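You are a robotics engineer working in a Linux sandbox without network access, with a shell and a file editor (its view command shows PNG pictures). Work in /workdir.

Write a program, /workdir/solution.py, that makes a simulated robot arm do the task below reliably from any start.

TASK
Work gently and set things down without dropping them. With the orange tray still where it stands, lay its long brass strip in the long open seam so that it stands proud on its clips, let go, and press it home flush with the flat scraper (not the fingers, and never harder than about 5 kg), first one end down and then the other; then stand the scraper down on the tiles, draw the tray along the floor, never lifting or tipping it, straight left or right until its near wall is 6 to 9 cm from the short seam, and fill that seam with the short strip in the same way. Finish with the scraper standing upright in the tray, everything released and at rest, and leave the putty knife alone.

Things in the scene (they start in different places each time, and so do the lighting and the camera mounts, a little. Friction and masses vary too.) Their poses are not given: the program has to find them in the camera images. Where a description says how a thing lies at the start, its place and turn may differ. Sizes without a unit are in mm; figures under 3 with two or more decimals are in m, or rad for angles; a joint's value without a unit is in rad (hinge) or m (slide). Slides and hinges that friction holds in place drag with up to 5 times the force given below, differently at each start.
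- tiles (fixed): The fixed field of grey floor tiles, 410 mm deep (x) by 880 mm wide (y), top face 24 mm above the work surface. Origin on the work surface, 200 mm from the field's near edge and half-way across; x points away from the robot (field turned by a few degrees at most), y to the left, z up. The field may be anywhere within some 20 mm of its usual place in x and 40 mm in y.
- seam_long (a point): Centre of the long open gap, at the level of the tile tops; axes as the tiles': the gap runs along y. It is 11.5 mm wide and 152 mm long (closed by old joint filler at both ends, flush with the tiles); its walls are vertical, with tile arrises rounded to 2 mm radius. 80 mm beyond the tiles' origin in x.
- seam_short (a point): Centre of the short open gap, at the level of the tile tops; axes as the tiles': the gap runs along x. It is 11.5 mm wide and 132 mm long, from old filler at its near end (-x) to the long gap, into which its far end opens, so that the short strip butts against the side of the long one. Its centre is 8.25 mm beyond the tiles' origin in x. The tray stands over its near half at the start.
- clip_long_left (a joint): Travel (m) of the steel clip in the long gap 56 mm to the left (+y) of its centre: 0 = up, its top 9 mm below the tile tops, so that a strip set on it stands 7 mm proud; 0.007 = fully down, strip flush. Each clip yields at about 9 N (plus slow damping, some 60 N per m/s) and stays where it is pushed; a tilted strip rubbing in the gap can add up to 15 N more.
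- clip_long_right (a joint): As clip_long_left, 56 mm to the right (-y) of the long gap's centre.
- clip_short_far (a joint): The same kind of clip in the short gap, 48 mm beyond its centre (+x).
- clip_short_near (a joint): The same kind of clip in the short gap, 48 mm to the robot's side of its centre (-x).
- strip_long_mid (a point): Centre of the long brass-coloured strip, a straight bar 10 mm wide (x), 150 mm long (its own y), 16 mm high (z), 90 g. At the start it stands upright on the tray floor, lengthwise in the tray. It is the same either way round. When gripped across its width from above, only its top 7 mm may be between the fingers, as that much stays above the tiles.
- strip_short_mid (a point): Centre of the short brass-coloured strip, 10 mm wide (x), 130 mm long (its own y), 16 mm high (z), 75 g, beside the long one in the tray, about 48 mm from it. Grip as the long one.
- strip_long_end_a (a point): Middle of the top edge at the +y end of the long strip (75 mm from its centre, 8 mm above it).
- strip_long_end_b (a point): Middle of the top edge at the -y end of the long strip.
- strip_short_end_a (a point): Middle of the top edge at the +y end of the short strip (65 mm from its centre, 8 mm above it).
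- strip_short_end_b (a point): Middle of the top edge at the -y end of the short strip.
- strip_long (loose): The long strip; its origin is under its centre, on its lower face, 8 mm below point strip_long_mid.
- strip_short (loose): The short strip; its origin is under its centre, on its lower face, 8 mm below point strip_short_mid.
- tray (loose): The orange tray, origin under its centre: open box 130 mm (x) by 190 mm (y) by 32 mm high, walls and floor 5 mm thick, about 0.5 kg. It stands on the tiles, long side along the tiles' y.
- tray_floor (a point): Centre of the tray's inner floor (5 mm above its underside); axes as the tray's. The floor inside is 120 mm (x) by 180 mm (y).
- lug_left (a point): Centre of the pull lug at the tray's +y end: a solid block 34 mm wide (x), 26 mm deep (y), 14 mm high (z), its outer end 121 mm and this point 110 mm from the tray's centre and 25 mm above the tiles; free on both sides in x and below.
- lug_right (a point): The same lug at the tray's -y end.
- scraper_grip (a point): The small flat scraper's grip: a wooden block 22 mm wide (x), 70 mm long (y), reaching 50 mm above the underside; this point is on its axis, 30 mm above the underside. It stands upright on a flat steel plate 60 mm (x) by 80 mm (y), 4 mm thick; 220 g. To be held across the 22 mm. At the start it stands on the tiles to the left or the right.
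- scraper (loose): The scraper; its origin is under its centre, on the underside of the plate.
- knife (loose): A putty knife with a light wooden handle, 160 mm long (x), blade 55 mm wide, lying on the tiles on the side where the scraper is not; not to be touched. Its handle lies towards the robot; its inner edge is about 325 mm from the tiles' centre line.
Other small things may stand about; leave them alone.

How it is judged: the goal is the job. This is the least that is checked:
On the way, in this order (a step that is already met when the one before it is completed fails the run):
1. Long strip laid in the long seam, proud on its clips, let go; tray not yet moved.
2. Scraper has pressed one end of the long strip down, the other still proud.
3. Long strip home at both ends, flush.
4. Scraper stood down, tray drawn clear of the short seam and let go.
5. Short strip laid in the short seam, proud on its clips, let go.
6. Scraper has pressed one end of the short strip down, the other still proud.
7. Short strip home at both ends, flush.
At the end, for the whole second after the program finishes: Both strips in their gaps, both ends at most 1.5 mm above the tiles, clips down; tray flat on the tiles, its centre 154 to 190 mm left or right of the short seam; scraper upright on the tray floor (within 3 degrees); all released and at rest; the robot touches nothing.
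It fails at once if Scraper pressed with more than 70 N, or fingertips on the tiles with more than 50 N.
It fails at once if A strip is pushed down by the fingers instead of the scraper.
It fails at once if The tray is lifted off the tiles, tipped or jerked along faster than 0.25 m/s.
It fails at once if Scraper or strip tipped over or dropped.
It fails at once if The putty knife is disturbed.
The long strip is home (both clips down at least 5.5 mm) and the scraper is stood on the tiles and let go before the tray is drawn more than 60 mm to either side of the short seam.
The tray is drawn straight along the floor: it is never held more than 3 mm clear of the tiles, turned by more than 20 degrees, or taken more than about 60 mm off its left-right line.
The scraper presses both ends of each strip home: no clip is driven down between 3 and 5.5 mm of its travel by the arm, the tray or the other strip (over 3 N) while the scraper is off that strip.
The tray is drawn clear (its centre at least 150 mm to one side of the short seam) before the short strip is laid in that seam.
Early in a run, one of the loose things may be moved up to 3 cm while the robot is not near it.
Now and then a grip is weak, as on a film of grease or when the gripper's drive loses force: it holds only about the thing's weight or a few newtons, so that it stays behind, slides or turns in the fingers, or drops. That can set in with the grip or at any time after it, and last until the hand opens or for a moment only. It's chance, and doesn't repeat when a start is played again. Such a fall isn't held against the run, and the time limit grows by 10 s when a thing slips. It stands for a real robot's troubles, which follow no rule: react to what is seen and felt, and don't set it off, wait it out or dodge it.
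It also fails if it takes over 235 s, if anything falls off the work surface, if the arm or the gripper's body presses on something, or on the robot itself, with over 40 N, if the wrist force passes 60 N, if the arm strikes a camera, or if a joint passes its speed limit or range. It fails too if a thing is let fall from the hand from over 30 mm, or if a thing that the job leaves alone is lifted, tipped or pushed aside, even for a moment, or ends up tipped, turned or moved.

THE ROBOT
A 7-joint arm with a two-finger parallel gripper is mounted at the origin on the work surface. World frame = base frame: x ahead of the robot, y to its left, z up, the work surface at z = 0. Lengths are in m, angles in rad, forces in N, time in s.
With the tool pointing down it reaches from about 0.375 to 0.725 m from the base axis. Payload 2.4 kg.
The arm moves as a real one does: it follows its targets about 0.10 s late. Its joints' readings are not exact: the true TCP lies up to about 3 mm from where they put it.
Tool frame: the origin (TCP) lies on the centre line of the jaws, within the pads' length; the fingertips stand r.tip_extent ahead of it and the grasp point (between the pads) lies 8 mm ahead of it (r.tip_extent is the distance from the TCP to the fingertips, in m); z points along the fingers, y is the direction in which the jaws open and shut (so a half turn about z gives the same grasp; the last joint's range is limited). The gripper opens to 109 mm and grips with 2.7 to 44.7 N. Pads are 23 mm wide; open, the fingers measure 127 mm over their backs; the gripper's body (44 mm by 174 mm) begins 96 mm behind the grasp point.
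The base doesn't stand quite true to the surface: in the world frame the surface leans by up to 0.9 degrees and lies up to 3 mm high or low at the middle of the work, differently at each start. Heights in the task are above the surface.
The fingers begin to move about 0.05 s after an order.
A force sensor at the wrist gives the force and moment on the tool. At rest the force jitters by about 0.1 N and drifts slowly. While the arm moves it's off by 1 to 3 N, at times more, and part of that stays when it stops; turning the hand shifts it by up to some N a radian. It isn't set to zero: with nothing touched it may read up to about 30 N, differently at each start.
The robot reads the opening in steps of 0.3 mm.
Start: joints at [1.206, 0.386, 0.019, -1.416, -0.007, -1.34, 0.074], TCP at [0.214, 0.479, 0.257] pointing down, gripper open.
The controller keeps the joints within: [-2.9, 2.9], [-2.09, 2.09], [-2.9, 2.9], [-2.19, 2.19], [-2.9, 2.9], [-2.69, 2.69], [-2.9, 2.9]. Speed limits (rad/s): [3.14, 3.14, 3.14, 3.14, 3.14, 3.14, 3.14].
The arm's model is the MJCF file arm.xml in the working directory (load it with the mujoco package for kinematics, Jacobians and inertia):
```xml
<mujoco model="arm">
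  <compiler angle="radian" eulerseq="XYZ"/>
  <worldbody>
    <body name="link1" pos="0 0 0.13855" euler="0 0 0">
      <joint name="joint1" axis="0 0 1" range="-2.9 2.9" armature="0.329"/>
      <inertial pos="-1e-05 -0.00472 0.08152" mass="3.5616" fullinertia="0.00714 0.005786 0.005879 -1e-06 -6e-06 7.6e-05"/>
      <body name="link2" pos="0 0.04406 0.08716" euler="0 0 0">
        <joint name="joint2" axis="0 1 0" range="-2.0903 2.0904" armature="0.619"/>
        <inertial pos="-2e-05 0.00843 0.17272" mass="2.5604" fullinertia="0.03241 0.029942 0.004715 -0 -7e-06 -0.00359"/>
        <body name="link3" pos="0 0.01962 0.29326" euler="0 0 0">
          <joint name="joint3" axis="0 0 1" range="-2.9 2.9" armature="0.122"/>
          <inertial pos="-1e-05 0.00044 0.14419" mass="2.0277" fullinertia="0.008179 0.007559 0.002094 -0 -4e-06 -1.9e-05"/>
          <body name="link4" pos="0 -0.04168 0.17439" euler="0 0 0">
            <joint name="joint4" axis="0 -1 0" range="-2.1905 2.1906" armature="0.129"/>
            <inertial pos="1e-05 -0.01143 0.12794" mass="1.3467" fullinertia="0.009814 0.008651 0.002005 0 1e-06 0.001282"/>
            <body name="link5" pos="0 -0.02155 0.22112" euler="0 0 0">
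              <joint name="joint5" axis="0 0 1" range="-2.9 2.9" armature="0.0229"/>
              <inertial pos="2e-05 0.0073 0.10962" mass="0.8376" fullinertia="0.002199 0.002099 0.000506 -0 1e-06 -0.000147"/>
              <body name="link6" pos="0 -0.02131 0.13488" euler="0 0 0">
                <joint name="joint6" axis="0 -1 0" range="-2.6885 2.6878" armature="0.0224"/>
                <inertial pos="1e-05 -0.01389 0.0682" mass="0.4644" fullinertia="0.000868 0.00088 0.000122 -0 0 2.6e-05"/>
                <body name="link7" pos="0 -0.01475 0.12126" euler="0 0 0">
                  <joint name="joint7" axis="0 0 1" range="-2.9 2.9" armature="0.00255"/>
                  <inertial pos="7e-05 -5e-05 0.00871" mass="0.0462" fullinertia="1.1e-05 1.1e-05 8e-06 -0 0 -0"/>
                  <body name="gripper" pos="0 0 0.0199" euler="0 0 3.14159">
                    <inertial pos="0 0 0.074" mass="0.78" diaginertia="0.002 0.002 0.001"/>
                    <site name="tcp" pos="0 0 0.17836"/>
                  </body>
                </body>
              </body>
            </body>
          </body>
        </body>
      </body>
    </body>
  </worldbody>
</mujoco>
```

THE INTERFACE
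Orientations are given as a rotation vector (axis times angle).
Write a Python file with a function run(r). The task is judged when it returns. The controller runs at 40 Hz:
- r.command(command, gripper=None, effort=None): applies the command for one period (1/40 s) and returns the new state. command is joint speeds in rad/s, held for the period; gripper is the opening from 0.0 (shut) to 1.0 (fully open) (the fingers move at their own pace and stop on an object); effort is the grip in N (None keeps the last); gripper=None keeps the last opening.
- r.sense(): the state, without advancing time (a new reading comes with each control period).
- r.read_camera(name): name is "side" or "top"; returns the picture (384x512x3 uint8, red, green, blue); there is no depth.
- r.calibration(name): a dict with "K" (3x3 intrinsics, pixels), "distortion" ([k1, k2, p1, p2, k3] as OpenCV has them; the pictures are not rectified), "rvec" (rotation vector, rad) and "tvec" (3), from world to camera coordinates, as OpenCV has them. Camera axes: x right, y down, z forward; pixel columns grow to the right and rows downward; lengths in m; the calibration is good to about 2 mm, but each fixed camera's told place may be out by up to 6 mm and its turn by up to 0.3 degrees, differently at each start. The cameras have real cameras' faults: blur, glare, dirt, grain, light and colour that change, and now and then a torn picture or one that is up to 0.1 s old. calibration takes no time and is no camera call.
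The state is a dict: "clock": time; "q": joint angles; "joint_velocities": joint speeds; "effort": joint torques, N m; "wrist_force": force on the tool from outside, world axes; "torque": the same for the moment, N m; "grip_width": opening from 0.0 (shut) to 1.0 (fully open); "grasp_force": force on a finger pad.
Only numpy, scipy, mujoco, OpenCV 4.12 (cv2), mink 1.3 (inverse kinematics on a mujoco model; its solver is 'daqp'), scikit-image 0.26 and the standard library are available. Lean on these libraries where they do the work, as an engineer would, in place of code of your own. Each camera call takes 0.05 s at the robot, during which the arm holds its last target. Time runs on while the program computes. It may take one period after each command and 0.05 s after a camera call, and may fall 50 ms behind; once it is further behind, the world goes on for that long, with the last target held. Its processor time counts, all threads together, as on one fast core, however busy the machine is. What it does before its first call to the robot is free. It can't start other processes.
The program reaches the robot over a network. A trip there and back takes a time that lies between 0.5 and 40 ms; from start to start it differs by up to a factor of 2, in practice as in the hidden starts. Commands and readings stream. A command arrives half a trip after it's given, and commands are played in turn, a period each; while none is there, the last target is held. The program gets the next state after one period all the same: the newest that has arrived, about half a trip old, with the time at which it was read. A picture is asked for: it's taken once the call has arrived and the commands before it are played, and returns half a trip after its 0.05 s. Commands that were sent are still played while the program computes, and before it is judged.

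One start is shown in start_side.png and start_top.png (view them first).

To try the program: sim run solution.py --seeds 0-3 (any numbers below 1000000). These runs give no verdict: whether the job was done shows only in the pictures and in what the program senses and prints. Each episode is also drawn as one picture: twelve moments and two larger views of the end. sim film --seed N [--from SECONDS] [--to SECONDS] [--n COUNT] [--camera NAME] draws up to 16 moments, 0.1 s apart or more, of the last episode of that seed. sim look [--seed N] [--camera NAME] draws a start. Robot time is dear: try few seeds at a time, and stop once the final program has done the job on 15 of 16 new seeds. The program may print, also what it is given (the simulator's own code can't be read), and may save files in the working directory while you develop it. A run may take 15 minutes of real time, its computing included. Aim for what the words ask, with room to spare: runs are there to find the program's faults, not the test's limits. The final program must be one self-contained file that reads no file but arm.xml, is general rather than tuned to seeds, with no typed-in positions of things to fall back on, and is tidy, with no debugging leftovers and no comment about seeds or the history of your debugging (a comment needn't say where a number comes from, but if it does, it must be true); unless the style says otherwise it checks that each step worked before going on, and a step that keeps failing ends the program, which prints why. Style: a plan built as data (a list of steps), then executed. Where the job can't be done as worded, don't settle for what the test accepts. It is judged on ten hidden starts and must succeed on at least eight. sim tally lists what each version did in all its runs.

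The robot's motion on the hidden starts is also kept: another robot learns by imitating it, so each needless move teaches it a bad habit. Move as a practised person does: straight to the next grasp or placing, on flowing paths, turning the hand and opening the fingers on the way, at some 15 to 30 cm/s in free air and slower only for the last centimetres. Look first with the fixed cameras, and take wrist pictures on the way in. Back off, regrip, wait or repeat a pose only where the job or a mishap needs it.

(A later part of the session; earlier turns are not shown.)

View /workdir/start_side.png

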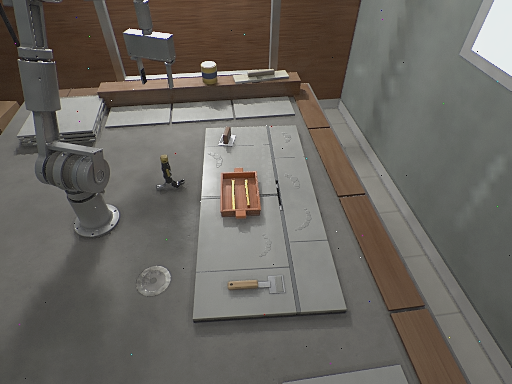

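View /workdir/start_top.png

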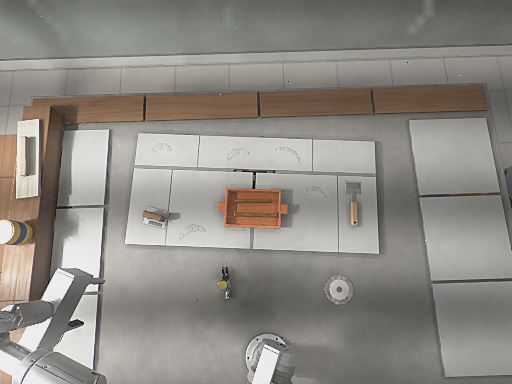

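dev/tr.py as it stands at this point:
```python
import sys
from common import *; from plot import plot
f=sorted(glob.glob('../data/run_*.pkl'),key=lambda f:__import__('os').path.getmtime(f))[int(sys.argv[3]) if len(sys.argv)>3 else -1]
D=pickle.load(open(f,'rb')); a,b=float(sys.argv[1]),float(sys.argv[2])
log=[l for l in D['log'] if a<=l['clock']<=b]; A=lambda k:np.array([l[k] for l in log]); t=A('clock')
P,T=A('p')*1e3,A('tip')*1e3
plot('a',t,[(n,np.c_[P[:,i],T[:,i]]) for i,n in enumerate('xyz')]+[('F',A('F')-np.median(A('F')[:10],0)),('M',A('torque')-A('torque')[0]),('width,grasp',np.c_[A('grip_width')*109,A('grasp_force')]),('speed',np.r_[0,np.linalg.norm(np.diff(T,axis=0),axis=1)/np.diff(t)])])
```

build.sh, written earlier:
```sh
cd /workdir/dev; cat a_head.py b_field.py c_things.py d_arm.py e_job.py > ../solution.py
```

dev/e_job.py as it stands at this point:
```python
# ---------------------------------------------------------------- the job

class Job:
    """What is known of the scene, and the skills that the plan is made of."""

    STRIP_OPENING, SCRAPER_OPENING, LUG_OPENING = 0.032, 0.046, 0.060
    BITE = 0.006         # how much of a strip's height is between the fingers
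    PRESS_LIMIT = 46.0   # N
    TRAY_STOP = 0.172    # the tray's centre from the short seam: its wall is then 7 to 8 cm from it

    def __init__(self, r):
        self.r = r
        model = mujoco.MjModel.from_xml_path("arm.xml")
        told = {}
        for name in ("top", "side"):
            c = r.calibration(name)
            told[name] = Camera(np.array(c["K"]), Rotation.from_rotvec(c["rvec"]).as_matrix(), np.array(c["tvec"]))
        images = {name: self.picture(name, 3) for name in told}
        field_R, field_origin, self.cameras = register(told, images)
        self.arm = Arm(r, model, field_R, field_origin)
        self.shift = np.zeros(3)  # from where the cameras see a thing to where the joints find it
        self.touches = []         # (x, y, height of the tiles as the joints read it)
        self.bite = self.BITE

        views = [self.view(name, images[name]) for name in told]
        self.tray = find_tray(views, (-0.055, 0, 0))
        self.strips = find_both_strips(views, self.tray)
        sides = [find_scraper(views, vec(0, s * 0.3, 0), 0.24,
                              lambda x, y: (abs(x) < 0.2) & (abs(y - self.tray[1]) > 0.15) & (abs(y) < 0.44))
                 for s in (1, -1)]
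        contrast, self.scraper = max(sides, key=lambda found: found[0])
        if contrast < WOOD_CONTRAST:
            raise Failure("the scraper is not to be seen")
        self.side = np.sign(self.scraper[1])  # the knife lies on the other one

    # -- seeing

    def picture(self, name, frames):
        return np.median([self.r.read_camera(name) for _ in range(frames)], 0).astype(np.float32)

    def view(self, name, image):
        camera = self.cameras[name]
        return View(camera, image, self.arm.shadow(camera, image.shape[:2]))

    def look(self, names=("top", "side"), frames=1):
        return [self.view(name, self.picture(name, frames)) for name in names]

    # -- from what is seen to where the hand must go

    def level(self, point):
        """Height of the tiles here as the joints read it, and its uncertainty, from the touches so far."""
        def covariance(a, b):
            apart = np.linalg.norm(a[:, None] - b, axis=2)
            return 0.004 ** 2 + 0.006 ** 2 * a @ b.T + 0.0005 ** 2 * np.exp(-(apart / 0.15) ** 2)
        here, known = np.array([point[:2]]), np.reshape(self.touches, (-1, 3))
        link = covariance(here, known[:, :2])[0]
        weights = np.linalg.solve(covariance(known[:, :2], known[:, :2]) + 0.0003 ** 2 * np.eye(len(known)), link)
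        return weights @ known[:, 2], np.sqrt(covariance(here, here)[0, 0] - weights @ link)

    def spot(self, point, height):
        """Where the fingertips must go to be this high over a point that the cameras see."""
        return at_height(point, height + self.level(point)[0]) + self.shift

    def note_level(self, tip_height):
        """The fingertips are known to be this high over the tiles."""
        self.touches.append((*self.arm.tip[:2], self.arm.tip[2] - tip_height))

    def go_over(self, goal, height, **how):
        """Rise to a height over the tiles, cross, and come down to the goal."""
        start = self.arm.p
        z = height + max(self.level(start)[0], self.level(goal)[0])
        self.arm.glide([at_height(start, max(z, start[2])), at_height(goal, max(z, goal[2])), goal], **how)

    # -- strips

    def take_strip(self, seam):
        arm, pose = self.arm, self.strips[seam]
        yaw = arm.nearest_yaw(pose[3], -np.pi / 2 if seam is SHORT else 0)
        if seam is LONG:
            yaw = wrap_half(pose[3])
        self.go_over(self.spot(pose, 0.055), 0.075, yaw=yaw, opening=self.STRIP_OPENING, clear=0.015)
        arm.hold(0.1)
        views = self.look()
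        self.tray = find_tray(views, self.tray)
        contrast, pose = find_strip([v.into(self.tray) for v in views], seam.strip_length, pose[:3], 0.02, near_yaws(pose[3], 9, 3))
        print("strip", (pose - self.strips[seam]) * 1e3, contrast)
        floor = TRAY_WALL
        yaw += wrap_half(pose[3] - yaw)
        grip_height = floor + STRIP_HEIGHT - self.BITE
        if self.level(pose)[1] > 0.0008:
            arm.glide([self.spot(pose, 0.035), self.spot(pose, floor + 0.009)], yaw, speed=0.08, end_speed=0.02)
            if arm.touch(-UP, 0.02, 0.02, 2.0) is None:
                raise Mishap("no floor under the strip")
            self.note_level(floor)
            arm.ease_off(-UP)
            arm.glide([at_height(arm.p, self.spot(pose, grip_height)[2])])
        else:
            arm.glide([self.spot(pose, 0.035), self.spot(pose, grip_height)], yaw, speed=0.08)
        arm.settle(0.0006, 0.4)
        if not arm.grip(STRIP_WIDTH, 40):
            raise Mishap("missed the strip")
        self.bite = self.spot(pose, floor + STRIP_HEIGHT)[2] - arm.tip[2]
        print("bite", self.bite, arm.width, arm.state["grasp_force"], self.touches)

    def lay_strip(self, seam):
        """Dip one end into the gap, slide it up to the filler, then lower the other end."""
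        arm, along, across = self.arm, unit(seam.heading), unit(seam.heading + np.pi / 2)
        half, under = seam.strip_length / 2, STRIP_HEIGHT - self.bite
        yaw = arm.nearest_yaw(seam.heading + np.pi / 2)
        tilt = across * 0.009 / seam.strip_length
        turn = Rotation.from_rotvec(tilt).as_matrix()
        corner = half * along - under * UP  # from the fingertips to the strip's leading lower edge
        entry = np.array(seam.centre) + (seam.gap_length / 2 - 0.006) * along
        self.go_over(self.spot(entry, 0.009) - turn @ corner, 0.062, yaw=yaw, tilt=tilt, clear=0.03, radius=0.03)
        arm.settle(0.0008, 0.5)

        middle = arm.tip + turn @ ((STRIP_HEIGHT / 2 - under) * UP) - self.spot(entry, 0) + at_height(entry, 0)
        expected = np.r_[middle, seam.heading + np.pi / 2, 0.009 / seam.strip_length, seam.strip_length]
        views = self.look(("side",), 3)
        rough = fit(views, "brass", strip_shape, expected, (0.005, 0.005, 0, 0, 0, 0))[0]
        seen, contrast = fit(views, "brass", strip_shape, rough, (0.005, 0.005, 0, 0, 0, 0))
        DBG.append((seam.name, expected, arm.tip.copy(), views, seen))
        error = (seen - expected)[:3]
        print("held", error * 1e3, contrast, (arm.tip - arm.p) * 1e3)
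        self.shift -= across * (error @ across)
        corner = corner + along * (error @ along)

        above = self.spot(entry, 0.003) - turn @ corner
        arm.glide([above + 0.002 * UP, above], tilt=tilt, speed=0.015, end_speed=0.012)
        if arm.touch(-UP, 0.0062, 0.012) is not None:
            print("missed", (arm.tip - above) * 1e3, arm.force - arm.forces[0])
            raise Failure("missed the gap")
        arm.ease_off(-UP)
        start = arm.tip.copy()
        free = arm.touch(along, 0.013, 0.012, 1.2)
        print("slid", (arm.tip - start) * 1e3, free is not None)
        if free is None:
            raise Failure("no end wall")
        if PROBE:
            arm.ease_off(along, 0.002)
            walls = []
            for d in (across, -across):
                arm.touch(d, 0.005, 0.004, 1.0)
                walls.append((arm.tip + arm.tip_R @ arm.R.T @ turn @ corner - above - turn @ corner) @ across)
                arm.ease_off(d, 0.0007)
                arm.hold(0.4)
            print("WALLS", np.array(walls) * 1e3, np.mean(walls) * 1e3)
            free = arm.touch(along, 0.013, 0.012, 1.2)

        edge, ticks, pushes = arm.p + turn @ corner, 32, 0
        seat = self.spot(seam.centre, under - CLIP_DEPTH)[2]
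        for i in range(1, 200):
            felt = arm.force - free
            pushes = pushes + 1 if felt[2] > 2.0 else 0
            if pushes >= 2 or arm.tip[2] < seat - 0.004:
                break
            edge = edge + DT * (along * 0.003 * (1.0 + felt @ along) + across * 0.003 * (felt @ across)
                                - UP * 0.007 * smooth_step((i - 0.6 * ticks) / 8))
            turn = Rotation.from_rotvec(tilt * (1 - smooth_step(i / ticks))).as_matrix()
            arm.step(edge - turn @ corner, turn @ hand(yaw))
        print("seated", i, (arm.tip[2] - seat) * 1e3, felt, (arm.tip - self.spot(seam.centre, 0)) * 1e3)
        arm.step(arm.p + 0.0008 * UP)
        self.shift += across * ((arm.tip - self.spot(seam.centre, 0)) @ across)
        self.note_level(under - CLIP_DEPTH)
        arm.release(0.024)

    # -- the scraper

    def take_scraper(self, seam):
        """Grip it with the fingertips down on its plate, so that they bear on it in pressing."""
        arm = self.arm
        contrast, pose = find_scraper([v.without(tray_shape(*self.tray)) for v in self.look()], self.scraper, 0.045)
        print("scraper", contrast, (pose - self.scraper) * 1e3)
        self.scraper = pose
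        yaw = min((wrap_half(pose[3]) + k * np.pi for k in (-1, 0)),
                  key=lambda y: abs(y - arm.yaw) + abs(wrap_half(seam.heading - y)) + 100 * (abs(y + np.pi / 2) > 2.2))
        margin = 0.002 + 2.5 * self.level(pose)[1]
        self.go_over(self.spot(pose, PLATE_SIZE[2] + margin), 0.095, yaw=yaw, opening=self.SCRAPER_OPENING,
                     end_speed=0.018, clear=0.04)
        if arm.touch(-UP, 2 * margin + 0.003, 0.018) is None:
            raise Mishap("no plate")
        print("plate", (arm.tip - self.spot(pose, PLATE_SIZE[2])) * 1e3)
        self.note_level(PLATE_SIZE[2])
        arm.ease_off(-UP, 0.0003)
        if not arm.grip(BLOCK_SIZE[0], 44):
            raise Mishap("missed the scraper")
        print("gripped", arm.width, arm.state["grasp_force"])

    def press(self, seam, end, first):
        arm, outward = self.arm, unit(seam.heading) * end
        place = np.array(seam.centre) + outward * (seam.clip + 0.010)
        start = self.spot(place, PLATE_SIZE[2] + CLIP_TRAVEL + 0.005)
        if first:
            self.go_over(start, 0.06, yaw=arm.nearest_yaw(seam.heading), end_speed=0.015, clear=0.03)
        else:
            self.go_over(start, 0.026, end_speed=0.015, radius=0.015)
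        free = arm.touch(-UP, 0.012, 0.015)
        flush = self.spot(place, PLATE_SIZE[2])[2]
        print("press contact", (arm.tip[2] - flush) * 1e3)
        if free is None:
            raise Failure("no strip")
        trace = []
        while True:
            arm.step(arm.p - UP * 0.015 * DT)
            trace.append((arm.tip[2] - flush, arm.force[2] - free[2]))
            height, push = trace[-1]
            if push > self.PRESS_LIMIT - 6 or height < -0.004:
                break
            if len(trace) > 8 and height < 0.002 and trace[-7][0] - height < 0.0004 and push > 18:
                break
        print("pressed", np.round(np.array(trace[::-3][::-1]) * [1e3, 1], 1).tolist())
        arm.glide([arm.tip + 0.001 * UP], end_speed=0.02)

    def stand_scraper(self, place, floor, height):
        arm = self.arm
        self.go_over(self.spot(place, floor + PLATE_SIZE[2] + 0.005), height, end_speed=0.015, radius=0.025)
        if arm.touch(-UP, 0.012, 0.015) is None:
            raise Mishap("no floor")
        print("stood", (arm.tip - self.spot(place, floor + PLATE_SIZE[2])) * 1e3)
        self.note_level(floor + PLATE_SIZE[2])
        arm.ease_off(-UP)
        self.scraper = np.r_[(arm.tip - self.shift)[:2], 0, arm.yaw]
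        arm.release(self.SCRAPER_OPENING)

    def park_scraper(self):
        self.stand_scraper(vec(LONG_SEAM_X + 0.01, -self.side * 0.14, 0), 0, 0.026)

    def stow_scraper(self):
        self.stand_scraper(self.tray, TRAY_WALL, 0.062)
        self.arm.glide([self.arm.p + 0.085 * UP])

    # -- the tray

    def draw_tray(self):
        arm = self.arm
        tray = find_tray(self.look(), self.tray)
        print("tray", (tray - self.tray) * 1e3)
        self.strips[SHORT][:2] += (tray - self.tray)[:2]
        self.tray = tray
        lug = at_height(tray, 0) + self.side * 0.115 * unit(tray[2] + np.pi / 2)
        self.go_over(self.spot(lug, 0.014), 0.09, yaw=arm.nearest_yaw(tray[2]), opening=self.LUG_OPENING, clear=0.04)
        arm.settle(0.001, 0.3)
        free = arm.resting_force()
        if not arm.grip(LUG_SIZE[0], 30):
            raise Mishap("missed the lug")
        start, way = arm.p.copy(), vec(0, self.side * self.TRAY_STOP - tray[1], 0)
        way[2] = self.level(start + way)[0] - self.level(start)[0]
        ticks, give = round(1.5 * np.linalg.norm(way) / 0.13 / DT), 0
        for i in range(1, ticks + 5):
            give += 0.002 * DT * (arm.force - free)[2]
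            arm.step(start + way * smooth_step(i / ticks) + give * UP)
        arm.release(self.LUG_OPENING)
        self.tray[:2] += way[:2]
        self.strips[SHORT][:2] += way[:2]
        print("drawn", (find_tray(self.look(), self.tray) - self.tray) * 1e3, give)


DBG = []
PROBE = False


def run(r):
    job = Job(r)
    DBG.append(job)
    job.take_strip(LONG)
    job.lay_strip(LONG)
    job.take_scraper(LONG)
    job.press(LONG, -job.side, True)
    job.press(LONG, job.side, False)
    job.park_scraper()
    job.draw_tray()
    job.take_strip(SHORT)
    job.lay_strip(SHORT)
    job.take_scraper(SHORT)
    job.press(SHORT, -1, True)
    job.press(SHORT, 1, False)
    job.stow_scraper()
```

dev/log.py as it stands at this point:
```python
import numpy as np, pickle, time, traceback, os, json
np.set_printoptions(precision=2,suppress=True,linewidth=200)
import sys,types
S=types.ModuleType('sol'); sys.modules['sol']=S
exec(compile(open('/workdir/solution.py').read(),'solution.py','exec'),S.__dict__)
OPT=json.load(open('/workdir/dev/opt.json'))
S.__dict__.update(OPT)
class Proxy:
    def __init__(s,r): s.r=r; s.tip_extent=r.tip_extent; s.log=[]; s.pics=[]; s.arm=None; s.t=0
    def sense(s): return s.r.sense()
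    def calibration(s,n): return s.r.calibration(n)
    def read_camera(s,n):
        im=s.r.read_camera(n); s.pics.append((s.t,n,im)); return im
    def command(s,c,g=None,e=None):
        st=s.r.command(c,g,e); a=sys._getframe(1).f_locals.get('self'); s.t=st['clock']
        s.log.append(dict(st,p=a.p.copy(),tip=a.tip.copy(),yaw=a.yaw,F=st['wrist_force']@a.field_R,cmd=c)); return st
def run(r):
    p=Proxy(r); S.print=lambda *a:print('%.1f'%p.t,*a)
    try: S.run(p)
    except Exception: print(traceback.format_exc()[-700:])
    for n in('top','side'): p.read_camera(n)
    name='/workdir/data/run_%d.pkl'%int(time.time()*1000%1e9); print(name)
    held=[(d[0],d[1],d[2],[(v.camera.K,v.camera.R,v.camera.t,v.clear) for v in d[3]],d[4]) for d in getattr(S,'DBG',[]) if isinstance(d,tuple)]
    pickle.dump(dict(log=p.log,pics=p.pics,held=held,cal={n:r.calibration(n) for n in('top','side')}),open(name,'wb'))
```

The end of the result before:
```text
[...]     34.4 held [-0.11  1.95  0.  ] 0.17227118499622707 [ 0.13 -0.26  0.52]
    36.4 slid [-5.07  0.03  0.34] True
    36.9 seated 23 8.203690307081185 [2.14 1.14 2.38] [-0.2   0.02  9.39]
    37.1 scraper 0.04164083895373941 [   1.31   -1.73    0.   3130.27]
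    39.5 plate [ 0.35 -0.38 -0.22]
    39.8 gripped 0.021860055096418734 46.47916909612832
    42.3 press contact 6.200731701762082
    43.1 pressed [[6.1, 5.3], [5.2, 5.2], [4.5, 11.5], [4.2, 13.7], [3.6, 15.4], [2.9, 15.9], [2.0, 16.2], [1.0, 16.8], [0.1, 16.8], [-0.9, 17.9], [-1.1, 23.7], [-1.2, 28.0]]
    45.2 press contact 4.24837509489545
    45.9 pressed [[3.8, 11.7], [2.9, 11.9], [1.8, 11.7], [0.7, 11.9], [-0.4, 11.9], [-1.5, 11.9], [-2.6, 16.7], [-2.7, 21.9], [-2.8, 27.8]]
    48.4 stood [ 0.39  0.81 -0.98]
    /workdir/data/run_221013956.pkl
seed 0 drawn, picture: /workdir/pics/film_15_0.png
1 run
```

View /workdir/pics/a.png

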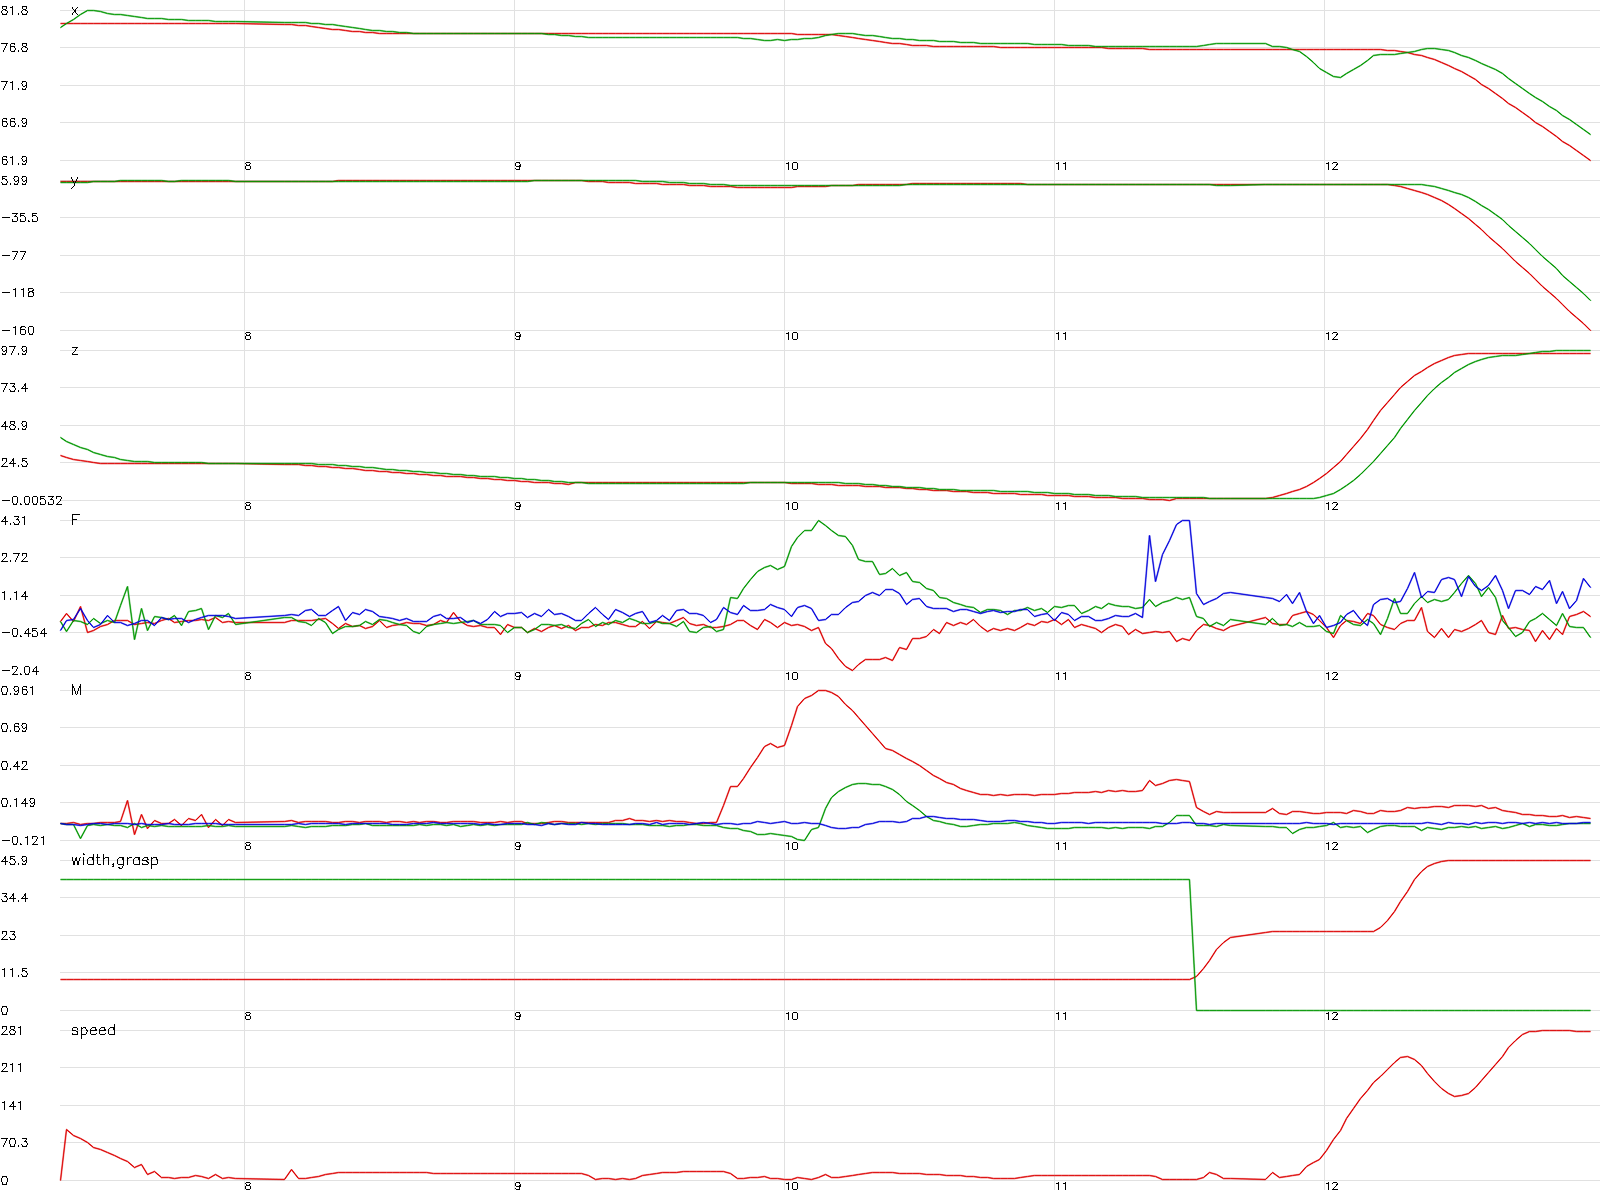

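```bash
cd /workdir/dev; python tr.py 34 37.2
```

View /workdir/pics/a.png

View /workdir/pics/film_15_0.png

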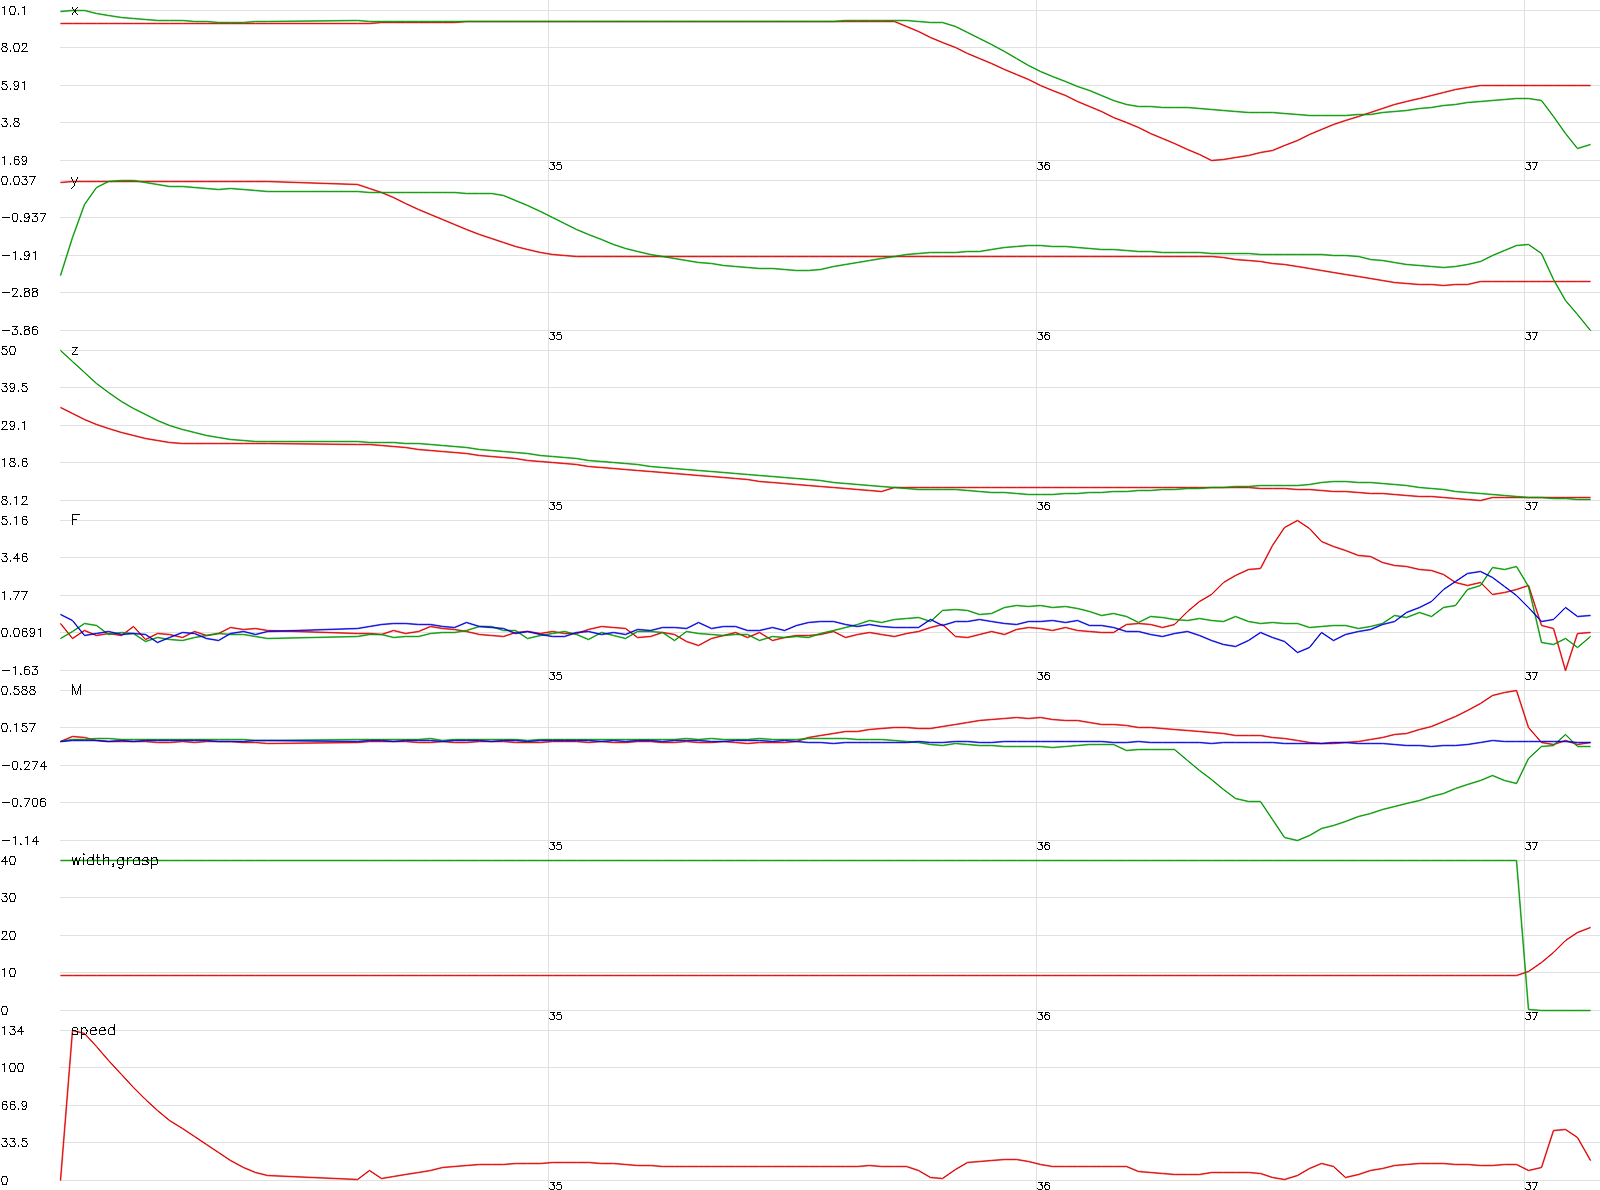

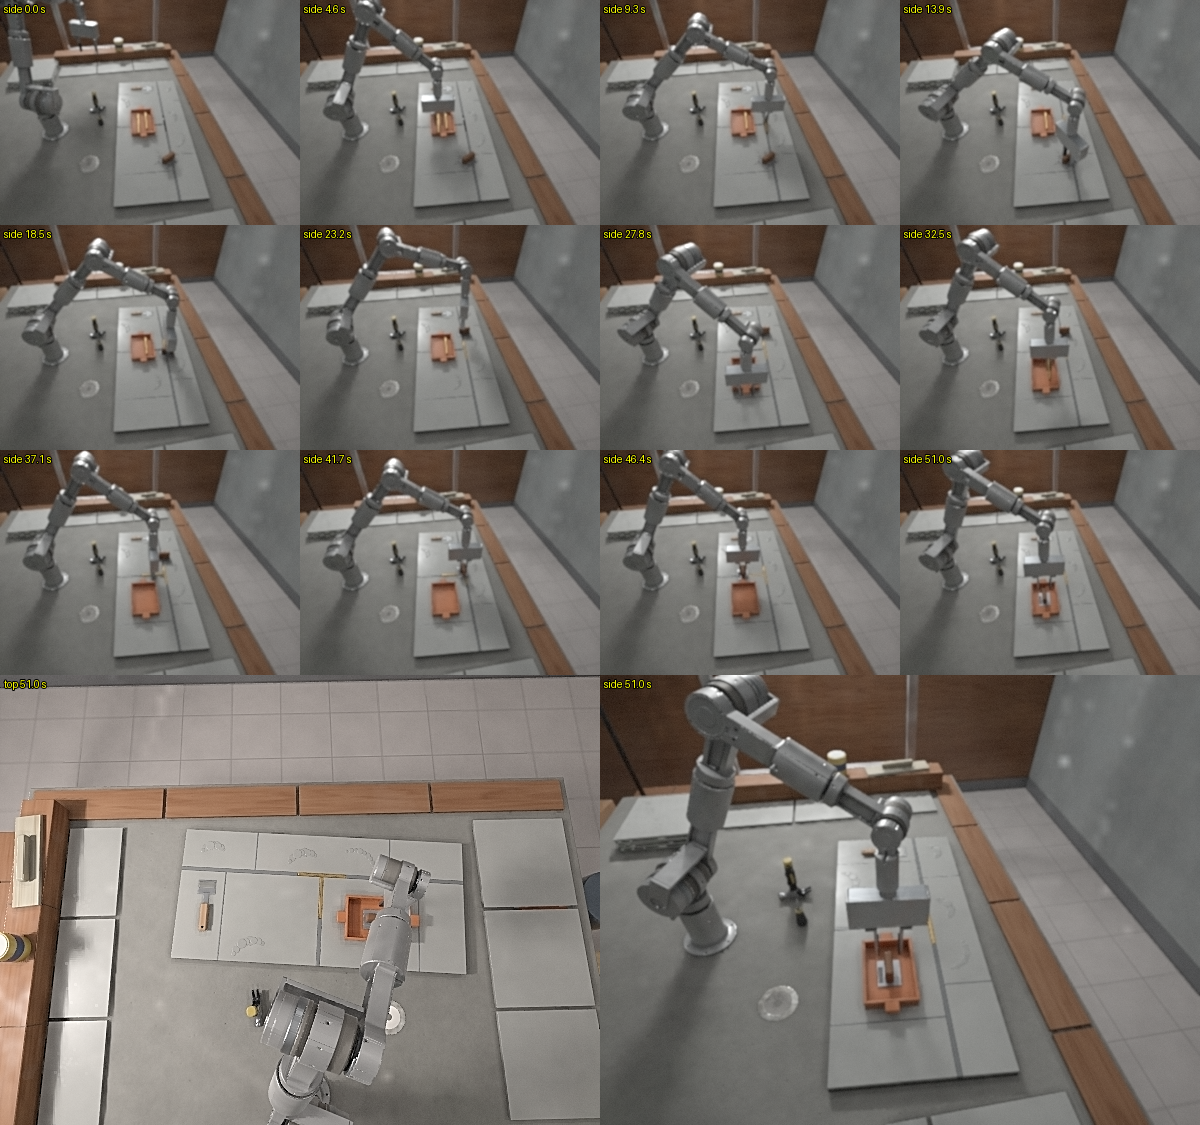

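```bash
cd /workdir/dev; python - <<'E'
s=open('e_job.py').read()
a=s.index('    def lay_strip'); b=s.index('    # -- the scraper')
s=s[:a]+'''    def lay_strip(self, seam):
        """Dip one end into the gap, slide it up to the filler, then lower the other end."""
        arm, along, across = self.arm, unit(seam.heading), unit(seam.heading + np.pi / 2)
        under = STRIP_HEIGHT - self.bite
        yaw = arm.nearest_yaw(seam.heading + np.pi / 2)
        dip = 0.009 / seam.strip_length
        turn = Rotation.from_rotvec(across * dip).as_matrix()
        lead = seam.strip_length / 2 * along - under * UP  # from the fingertips to the leading lower edge
        entry = np.array(seam.centre) + (seam.gap_length / 2 - 0.006) * along
        self.go_over(self.spot(entry, 0.008) - turn @ lead, 0.058, yaw=yaw, tilt=across * dip, clear=0.03, radius=0.03)
        arm.settle(0.001, 0.4)

        middle = arm.tip + turn @ ((STRIP_HEIGHT / 2 - under) * UP) - self.spot(entry, 0) + at_height(entry, 0)
        expected = np.r_[middle, seam.heading + np.pi / 2, dip, seam.strip_length]
        views = self.look(("side",), 3)
        rough = fit(views, "brass", strip_shape, expected, (0.005, 0.005, 0, 0, 0, 0))[0]
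        seen, contrast = fit(views, "brass", strip_shape, rough, (0.005, 0.005, 0, 0, 0, 0))
        error = (seen - expected)[:3]
        DBG.append([seam.name, expected, arm.tip.copy(), views, seen, self.shift.copy()])
        print("held", error * 1e3, contrast, (arm.tip - arm.p) * 1e3)
        self.shift -= across * (error @ across)
        lead = lead + along * (error @ along)

        fitting = Fitting(arm, seam, lead, dip)
        fitting.dip_in(self.spot(entry, 0))
        start = arm.tip.copy()
        fitting.butt()
        print("slid", (arm.tip - start) * 1e3)
        fitting.lower(self.spot(seam.centre, under - CLIP_DEPTH)[2])
        print("seated", (arm.tip - self.spot(seam.centre, under - CLIP_DEPTH)) * 1e3, fitting.felt)
        self.shift += across * ((arm.tip - self.spot(seam.centre, 0)) @ across)
        self.note_level(under - CLIP_DEPTH)
        arm.release(0.024)

'''+s[b:]
s='''# ---------------------------------------------------------------- fitting a strip by feel

class Fitting:
    """Steers the held strip by its leading lower edge, yielding to the walls of the gap."""

    GIVE = 0.0035   # m/s per N
    BEARING = 3.0   # N at which the hand stops going down, well short of what moves a clip

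    def __init__(self, arm, seam, lead, dip):
        self.arm, self.lead, self.dip, self.swing = arm, lead, dip, 0.0
        self.along, self.across = unit(seam.heading), unit(seam.heading + np.pi / 2)
        self.edge = arm.p + self.turn() @ lead
        self.free, self.felt = arm.resting_force(), np.zeros(3)
        self.blocked = 0.0  # seconds for which the strip has been borne up

    def turn(self):
        return rot_z(self.swing) @ Rotation.from_rotvec(self.across * self.dip).as_matrix()

    def edge_now(self):
        return self.arm.tip + self.arm.tip_R @ hand(self.arm.yaw).T @ self.lead

    def step(self, along=0.0, across=0.0, down=0.0):
        """One period at these speeds."""
        arm = self.arm
        rub = self.felt @ self.across
        across += self.GIVE * np.clip(rub - np.clip(rub, -0.3, 0.3), -2.5, 2.5)
        down = min(down, 0.004 * (self.BEARING - self.felt[2]))
        self.edge = self.edge + DT * (along * self.along + across * self.across - down * UP)
        arm.step(self.edge - self.turn() @ self.lead, self.turn() @ hand(arm.yaw))
        self.felt = np.mean(np.array(arm.forces)[-2:], 0) - self.free
        borne = self.felt[2] > 1.3 and arm.tips[-4][2] - arm.tip[2] < 0.00025
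        self.blocked = self.blocked + DT if borne else 0.0

    def dip_in(self, entry):
        """Lower the leading end into the gap; if it lands on a tile, sweep it across until it drops in."""
        sweeps, sweep = [], None
        for _ in range(round(9 / DT)):
            depth = entry[2] - self.edge_now()[2]
            if depth > 0.0033:
                print("dipped", (self.edge_now() - entry) * 1e3, sweeps, self.felt)
                return
            miss = entry - self.edge
            if sweep is None and self.blocked > 0.25:
                way = np.sign(self.felt @ self.across)
                sweeps = [0.003 * way, -0.004 * way, 0.007 * way, -0.008 * way]
                sweep, landed = sweeps.pop(0), depth
                print("SWEEP", depth, self.felt)
            if sweep is None or depth > landed + 0.001:
                steer = 6 * miss * (depth < -0.001)
                self.step(steer @ self.along, steer @ self.across, 0.012)
                continue
            to_go = sweep + (entry - self.edge_now()) @ self.across
            self.step(across=0.010 * np.sign(sweep), down=0.004 * (2.0 - self.felt[2]))
            if to_go * sweep < 0:
                if not sweeps:
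                    break
                sweep = sweeps.pop(0)
        raise Mishap("the strip did not find the gap")

    def butt(self):
        """Slide along the gap until the strip meets the filler."""
        start = self.edge.copy()
        self.edge[2] += 0.0005
        while self.felt @ self.along > -1.2 or (self.arm.tip - self.arm.tips[-4]) @ self.along > 0.0005:
            if (self.edge - start) @ self.along > 0.018:
                raise Mishap("the strip did not meet the end of the gap")
            self.step(along=0.012)
        self.edge -= 0.001 * self.along

    def lower(self, seat):
        """Level the strip against the filler and let it down until the clips bear it."""
        dip, stuck = self.dip, 0.0
        for i in range(round(7 / DT)):
            height = self.arm.tip[2] - seat
            if self.blocked > 0.07 and height < 0.0025 and self.dip == 0:
                self.arm.step(self.arm.p + 0.0008 * UP)
                return
            if height < -0.003:
                break
            if self.felt[2] < 2.0:
                self.dip = max(self.dip - dip * DT * min(0.2 + 0.15 * i, 1.2), 0)
            if self.blocked > 0.3:
                stuck += DT
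                self.swing = np.radians(0.8) * stuck * np.sin(2 * np.pi * stuck / 1.2)
                if stuck==DT: print("SWING", height, self.felt)
            self.step(along=self.GIVE * (1.0 + self.felt @ self.along), down=0.007 if self.dip < 0.4 * dip else 0.001)
        raise Mishap("the strip did not go down on to its clips")


'''+s
s=s.replace(', arm.state["grasp_force"], self.touches)',', arm.state["grasp_force"])')
s=s.replace("def run(r):\n","def run(r):\n").replace("    DBG.append(job)\n","")
open('e_job.py','w').write(s)
s=open('log.py').read()
s=s.replace("def run(r):",'''_rel=S.Arm.release
def release(arm,opening):
    if OPT['PROBE'] and arm.held_width and arm.held_width<.012:
        ac=S.unit(arm.yaw); w=[]; arm.step(arm.p+.001*S.UP); arm.hold(.3); f0=arm.resting_force(); p0=arm.p.copy()
        for sg in(1,-1):
            for i in range(80):
                arm.step(arm.p+sg*ac*.004/40)
                if -sg*(arm.force-f0)@ac>2.5: break
            w.append(arm.tip.copy())
        arm.step(arm.p+ac*((np.mean(w,0)-arm.p)@ac)); arm.hold(.3)
        d=S.DBG[-1]; mid=np.mean(w,0); k=0 if d[0]=='long' else 1; c=[.08,0][k]
        true=(d[2]-mid)[k]+c-(d[2][k]-d[5][k]-d[1][k])
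        d.append(true); S.print('TRUTH',d[0],'play %.2f'%(abs(w[0]-w[1])[k]*1e3),'vision error %.2f'%((d[4][k]-true)*1e3),'prior error %.2f'%((d[1][k]-true)*1e3))
    _rel(arm,opening)
S.Arm.release=release
def run(r):''')
s=s.replace("d[3]],d[4]) for","d[3]],*d[4:]) for").replace("isinstance(d,tuple)","1")
s=s.replace("    for n in('top','side'): p.read","    g=[(round(l['clock'],1),round(l['grasp_force'])) for a,l in zip(p.log,p.log[1:]) if a['grasp_force']-l['grasp_force']>8 and abs(l['grip_width']-a['grip_width'])<.004 and l['g']==0];print('grasp drops',g)\n    for n in('top','side'): p.read").replace("cmd=c)","cmd=c,g=g)")
open('log.py','w').write(s)
E
echo '{"PROBE":true}' > opt.json; sh build.sh; cd ..; sim run dev/log.py --seeds 1-4
```

```text
seed 1: ran (56.43 s, 0.39 s of it while the program computed)
  peaks (forces smoothed over 0.04 s; joint_speed as a share of its limit): {'wrist_N': 28.71, 'joint_speed': 0.57}
  printed:
    3.4 strip [-0.03 -8.    0.    0.57  0.    0.  ] 0.07625391114183207
    5.9 bite 0.00599435226129252 0.009290523415977962 39.99152898788452
    7.5 held [-0.83  3.99  0.  ] 0.05557540651946766 [0.44 0.21 0.63]
    8.7 dipped [-0.1  -0.91 -3.57] [] [-0.03  0.09 -0.26]
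    9.7 slid [-0.45 -9.27 -0.82]
    11.1 seated [ 0.08 -9.3  -0.07] [-1.05  1.38  3.78]
    13.8 TRUTH long play 1.66 vision error -0.38 prior error 0.44
    14.0 scraper 0.05328922832713408 [-0.11 -0.04  0.    0.06]
    17.3 plate [ 0.13 -0.04 -0.73]
    17.7 gripped 0.021860055096418734 44.62001932784915
    20.1 press contact 7.091022979373042
    20.9 pressed [[7.0, 10.0], [6.9, 12.5], [6.4, 13.7], [5.7, 14.8], [4.9, 15.2], [4.0, 16.0], [3.0, 16.5], [2.0, 16.6], [1.0, 20.6], [0.9, 23.1], [0.8, 27.2]]
    22.9 press contact 7.072323246283576
    23.6 pressed [[7.0, 10.1], [6.7, 11.3], [5.9, 11.5], [4.9, 11.6], [3.8, 11.5], [2.6, 11.8], [1.5, 11.6], [0.4, 11.4], [0.0, 17.1], [0.0, 21.3]]
    25.2 stood [-0.16 -0.14  0.14]
    25.5 tray [ 0.33 -0.64 -7.8 ]
    30.9 drawn [ 0.24 -0.54 -8.1 ] 6.386467239208745e-06
    32.4 strip [0.   1.43 0.   6.47 0.   0.  ] 0.11886524316323219
    33.8 bite 0.0058932508174879515 0.009290523415977962 40.00018537044525
    36.1 held [-1.54  5.45  0.  ] 0.062077558755110555 [ 0.27 -0.56  0.53]
    37.4 dipped [ 0.18  1.23 -3.46] [] [0.31 2.03 0.64]
    38.0 slid [-4.71  0.97 -0.91]
    39.5 seated [ 2.39  2.65 -0.01] [-0.11  0.64  7.79]
    42.8 TRUTH short play 0.91 vision error 2.48 prior error -2.97
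    43.0 scraper 0.06030531490550322 [  -0.15   -5.17    0.   3136.44]
    45.3 plate [0.29 0.1  0.  ]
    45.7 gripped 0.021860055096418734 45.73892734293224
    48.1 press contact 7.032630021358834
    48.9 pressed [[7.0, 6.6], [7.0, 11.7], [6.7, 13.9], [6.1, 15.3], [5.3, 16.1], [4.4, 16.6], [3.5, 16.6], [2.5, 16.7], [1.5, 18.0], [1.3, 22.8], [1.2, 26.5]]
    50.8 press contact 6.953277466100834
    51.5 pressed [[6.6, 11.3], [5.7, 11.6], [4.7, 11.7], [3.5, 11.6], [2.4, 11.5], [1.3, 11.4], [0.2, 14.2], [0.0, 21.7], [-0.0, 28.0]]
    53.8 stood [0.01 0.39 0.16]
    grasp drops []
    /workdir/data/run_221151769.pkl
seed 2: ran (19.27 s, 0.33 s of it while the program computed)
  peaks (forces smoothed over 0.04 s; joint_speed as a share of its limit): {'wrist_N': 12.28, 'joint_speed': 0.31}
  printed:
    3.5 strip [ 0.01  0.05  0.   -1.62  0.    0.  ] 0.2558216375428683
    6.0 bite 0.006017505574054515 0.009290523415977962 39.99813616275787
    8.0 held [5.82 1.26 0.  ] 0.11400120086234226 [-0.09  0.91  0.41]
    9.3 dipped [ 0.13 -0.04 -3.31] [] [ 0.35  0.09 -0.07]
    9.7 slid [-0.44 -2.81 -1.71]
    11.1 seated [-1.04  0.77 -0.67] [-1.1   0.91  4.1 ]
    13.9 TRUTH long play 1.61 vision error -1.24 prior error -7.07
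    14.1 scraper 0.06169562620275161 [ 0.32  0.15  0.   -3.75]
    16.9 plate [0.37 0.48 0.96]
    17.3 gripped 0.022133305785123968 6.77396829938516
    arm.glide([at_height(start, max(z, start[2])), at_height(goal, max(z, goal[2])), goal], **how)
        ~~~~~~~~~~~~~~^^^^^^^^^^^^^^^^^^^^^^^^^^^^^^^^^^^^^^^^^^^^^^^^^^^^^^^^^^^^^^^^^^^^^^^^^^^^^^^^^^^^^
      File "solution.py", line 565, in glide
        self.step(np.array([np.interp(at, s, column) for column in path.T]),
        ~~~~~~~~~^^^^^^^^^^^^^^^^^^^^^^^^^^^^^^^^^^^^^^^^^^^^^^^^^^^^^^^^^^^
                  Rotation.from_rotvec(tilt0 + u * (tilt - tilt0)).as_matrix() @ hand(self.yaw))
                  ^^^^^^^^^^^^^^^^^^^^^^^^^^^^^^^^^^^^^^^^^^^^^^^^^^^^^^^^^^^^^^^^^^^^^^^^^^^^^^
      File "solution.py", line 516, in step
        raise Slip("it slipped out of the fingers")
    sol.Slip: it slipped out of the fingers
    
    grasp drops [(17.3, 17), (17.3, 9)]
    /workdir/data/run_221126997.pkl
seed 3: ran (55.05 s, 0.38 s of it while the program computed)
  peaks (forces smoothed over 0.04 s; joint_speed as a share of its limit): {'wrist_N': 27.68, 'joint_speed': 0.6}
  printed:
    3.3 strip [-0.03 -0.53  0.   -0.42  0.    0.  ] 0.26898306297699154
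    5.8 bite 0.005987812829550361 0.009290523415977962 39.99378740787506
    7.5 held [1.51 2.81 0.  ] 0.0926221862239265 [-0.34  0.09  0.7 ]
    8.8 dipped [-0.22  0.   -3.33] [] [-0.21  0.28  0.18]
    9.1 slid [-0.09 -1.64 -0.67]
    10.6 seated [-0.74  0.46 -0.23] [-1.36  1.3   4.01]
    13.3 TRUTH long play 1.66 vision error -1.27 prior error -2.77
    13.6 scraper 0.04465943685590648 [  -0.08   -0.25    0.   3153.22]
    16.5 plate [ 0.71 -1.16 -0.02]
    16.9 gripped 0.021860055096418734 48.71159204536525
    19.0 press contact 7.037666724510316
    19.7 pressed [[7.0, 9.6], [6.6, 10.9], [6.0, 11.9], [5.1, 12.5], [4.4, 13.3], [3.4, 13.6], [2.4, 13.6], [1.3, 13.9], [1.0, 19.5], [0.9, 22.8]]
    21.7 press contact 6.982409531617726
    22.4 pressed [[6.9, 10.9], [6.6, 11.8], [5.7, 11.6], [4.7, 11.7], [3.6, 11.5], [2.4, 11.7], [1.3, 11.8], [0.2, 12.0], [-0.0, 17.3], [-0.1, 21.6]]
    24.1 stood [ 0.47  2.09 -0.03]
    24.4 tray [ 1.04  0.89 -9.19]
    29.9 drawn [  0.33   1.69 -10.25] -7.939177058900848e-05
    31.4 strip [  0.28  -0.97   0.   -20.15   0.     0.  ] 0.24984471835294197
    32.7 bite 0.005838580117994485 0.009290523415977962 39.96755361557007
    35.0 held [-2.29  1.24  0.  ] 0.1422164010318953 [ 0.22 -0.34  0.55]
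    36.3 dipped [ 0.56  0.08 -3.38] [] [-0.16  0.26  0.26]
    37.0 slid [-7.    0.38 -0.62]
    38.5 seated [-1.23  0.69  0.19] [-0.22  0.46  3.01]
    41.4 TRUTH short play 1.26 vision error 0.67 prior error -0.57
    41.6 scraper 0.044156918806188244 [  -1.05  -12.48    0.   3120.18]
    43.9 plate [ 0.28  0.84 -0.02]
    44.3 gripped 0.021860055096418734 44.87682256825792
    46.7 press contact 6.999782136258974
    47.5 pressed [[7.0, 6.3], [6.9, 11.7], [6.7, 13.6], [6.1, 15.2], [5.4, 15.8], [4.5, 16.4], [3.6, 16.3], [2.6, 16.6], [1.6, 16.7], [1.3, 22.3], [1.2, 25.5]]
    49.4 press contact 6.847496028472129
    50.0 pressed [[6.6, 11.9], [5.7, 11.9], [4.7, 11.8], [3.6, 12.1], [2.5, 12.0], [1.4, 11.8], [0.2, 11.9], [-0.1, 21.0], [-0.1, 27.3]]
    52.4 stood [ 0.4  -0.83  0.07]
    grasp drops [(35.8, 29)]
    /workdir/data/run_221154659.pkl
seed 4: ran (22.73 s, 0.33 s of it while the program computed)
  peaks (forces smoothed over 0.04 s; joint_speed as a share of its limit): {'wrist_N': 39.06, 'joint_speed': 0.61}
  printed:
    3.6 strip [ 0.22 -0.9   0.   -2.49  0.    0.  ] 0.41504705700523675
    6.0 bite 0.005990391003241925 0.009290523415977962 39.968143701553345
    7.5 held [-1.06  0.78  0.  ] 0.11346865697672759 [ 0.42 -0.44  0.55]
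    8.8 dipped [-0.07  0.24 -3.5 ] [] [ 0.14 -0.16  0.14]
    9.5 slid [-0.7  -4.09 -1.1 ]
    10.9 seated [-0.67  0.32  0.13] [-1.17  0.17  4.07]
    13.8 TRUTH long play 1.65 vision error -0.97 prior error 0.09
    14.0 scraper 0.041183118431908604 [ -0.54   0.13   0.   -66.23]
    17.3 plate [ 0.18 -0.23 -1.72]
    17.7 gripped 0.021860055096418734 44.14280458665871
    19.8 press contact 13.01404824859094
    20.8 pressed [[12.9, 11.4], [12.8, 14.0], [12.4, 15.0], [11.6, 15.8], [10.7, 16.5], [9.9, 17.3], [8.9, 17.9], [7.9, 18.0], [7.0, 21.7], [6.9, 25.6], [6.7, 29.9], [6.6, 33.6], [6.5, 37.2], [6.5, 40.8]]
    Traceback (most recent call last):
      File "/workdir/dev/log.py", line 34, in run
        try: S.run(p)
             ~~~~~^^^
      File "solution.py", line 955, in run
        job.press(LONG, -job.side, True)
        ~~~~~~~~~^^^^^^^^^^^^^^^^^^^^^^^
      File "solution.py", line 900, in press
        arm.glide([arm.tip + 0.001 * UP], end_speed=0.02)
        ~~~~~~~~~^^^^^^^^^^^^^^^^^^^^^^^^^^^^^^^^^^^^^^^^
      File "solution.py", line 572, in glide
        raise Bump("the hand met something on its way")
    sol.Bump: the hand met something on its way
    
    grasp drops [(18.4, 33), (18.4, 22)]
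    /workdir/data/run_221120883.pkl
seed 1 drawn, picture: /workdir/pics/film_19_1.png
seed 2 drawn, picture: /workdir/pics/film_19_2.png
seed 3 drawn, picture: /workdir/pics/film_19_3.png
seed 4 drawn, picture: /workdir/pics/film_19_4.png
4 run
```

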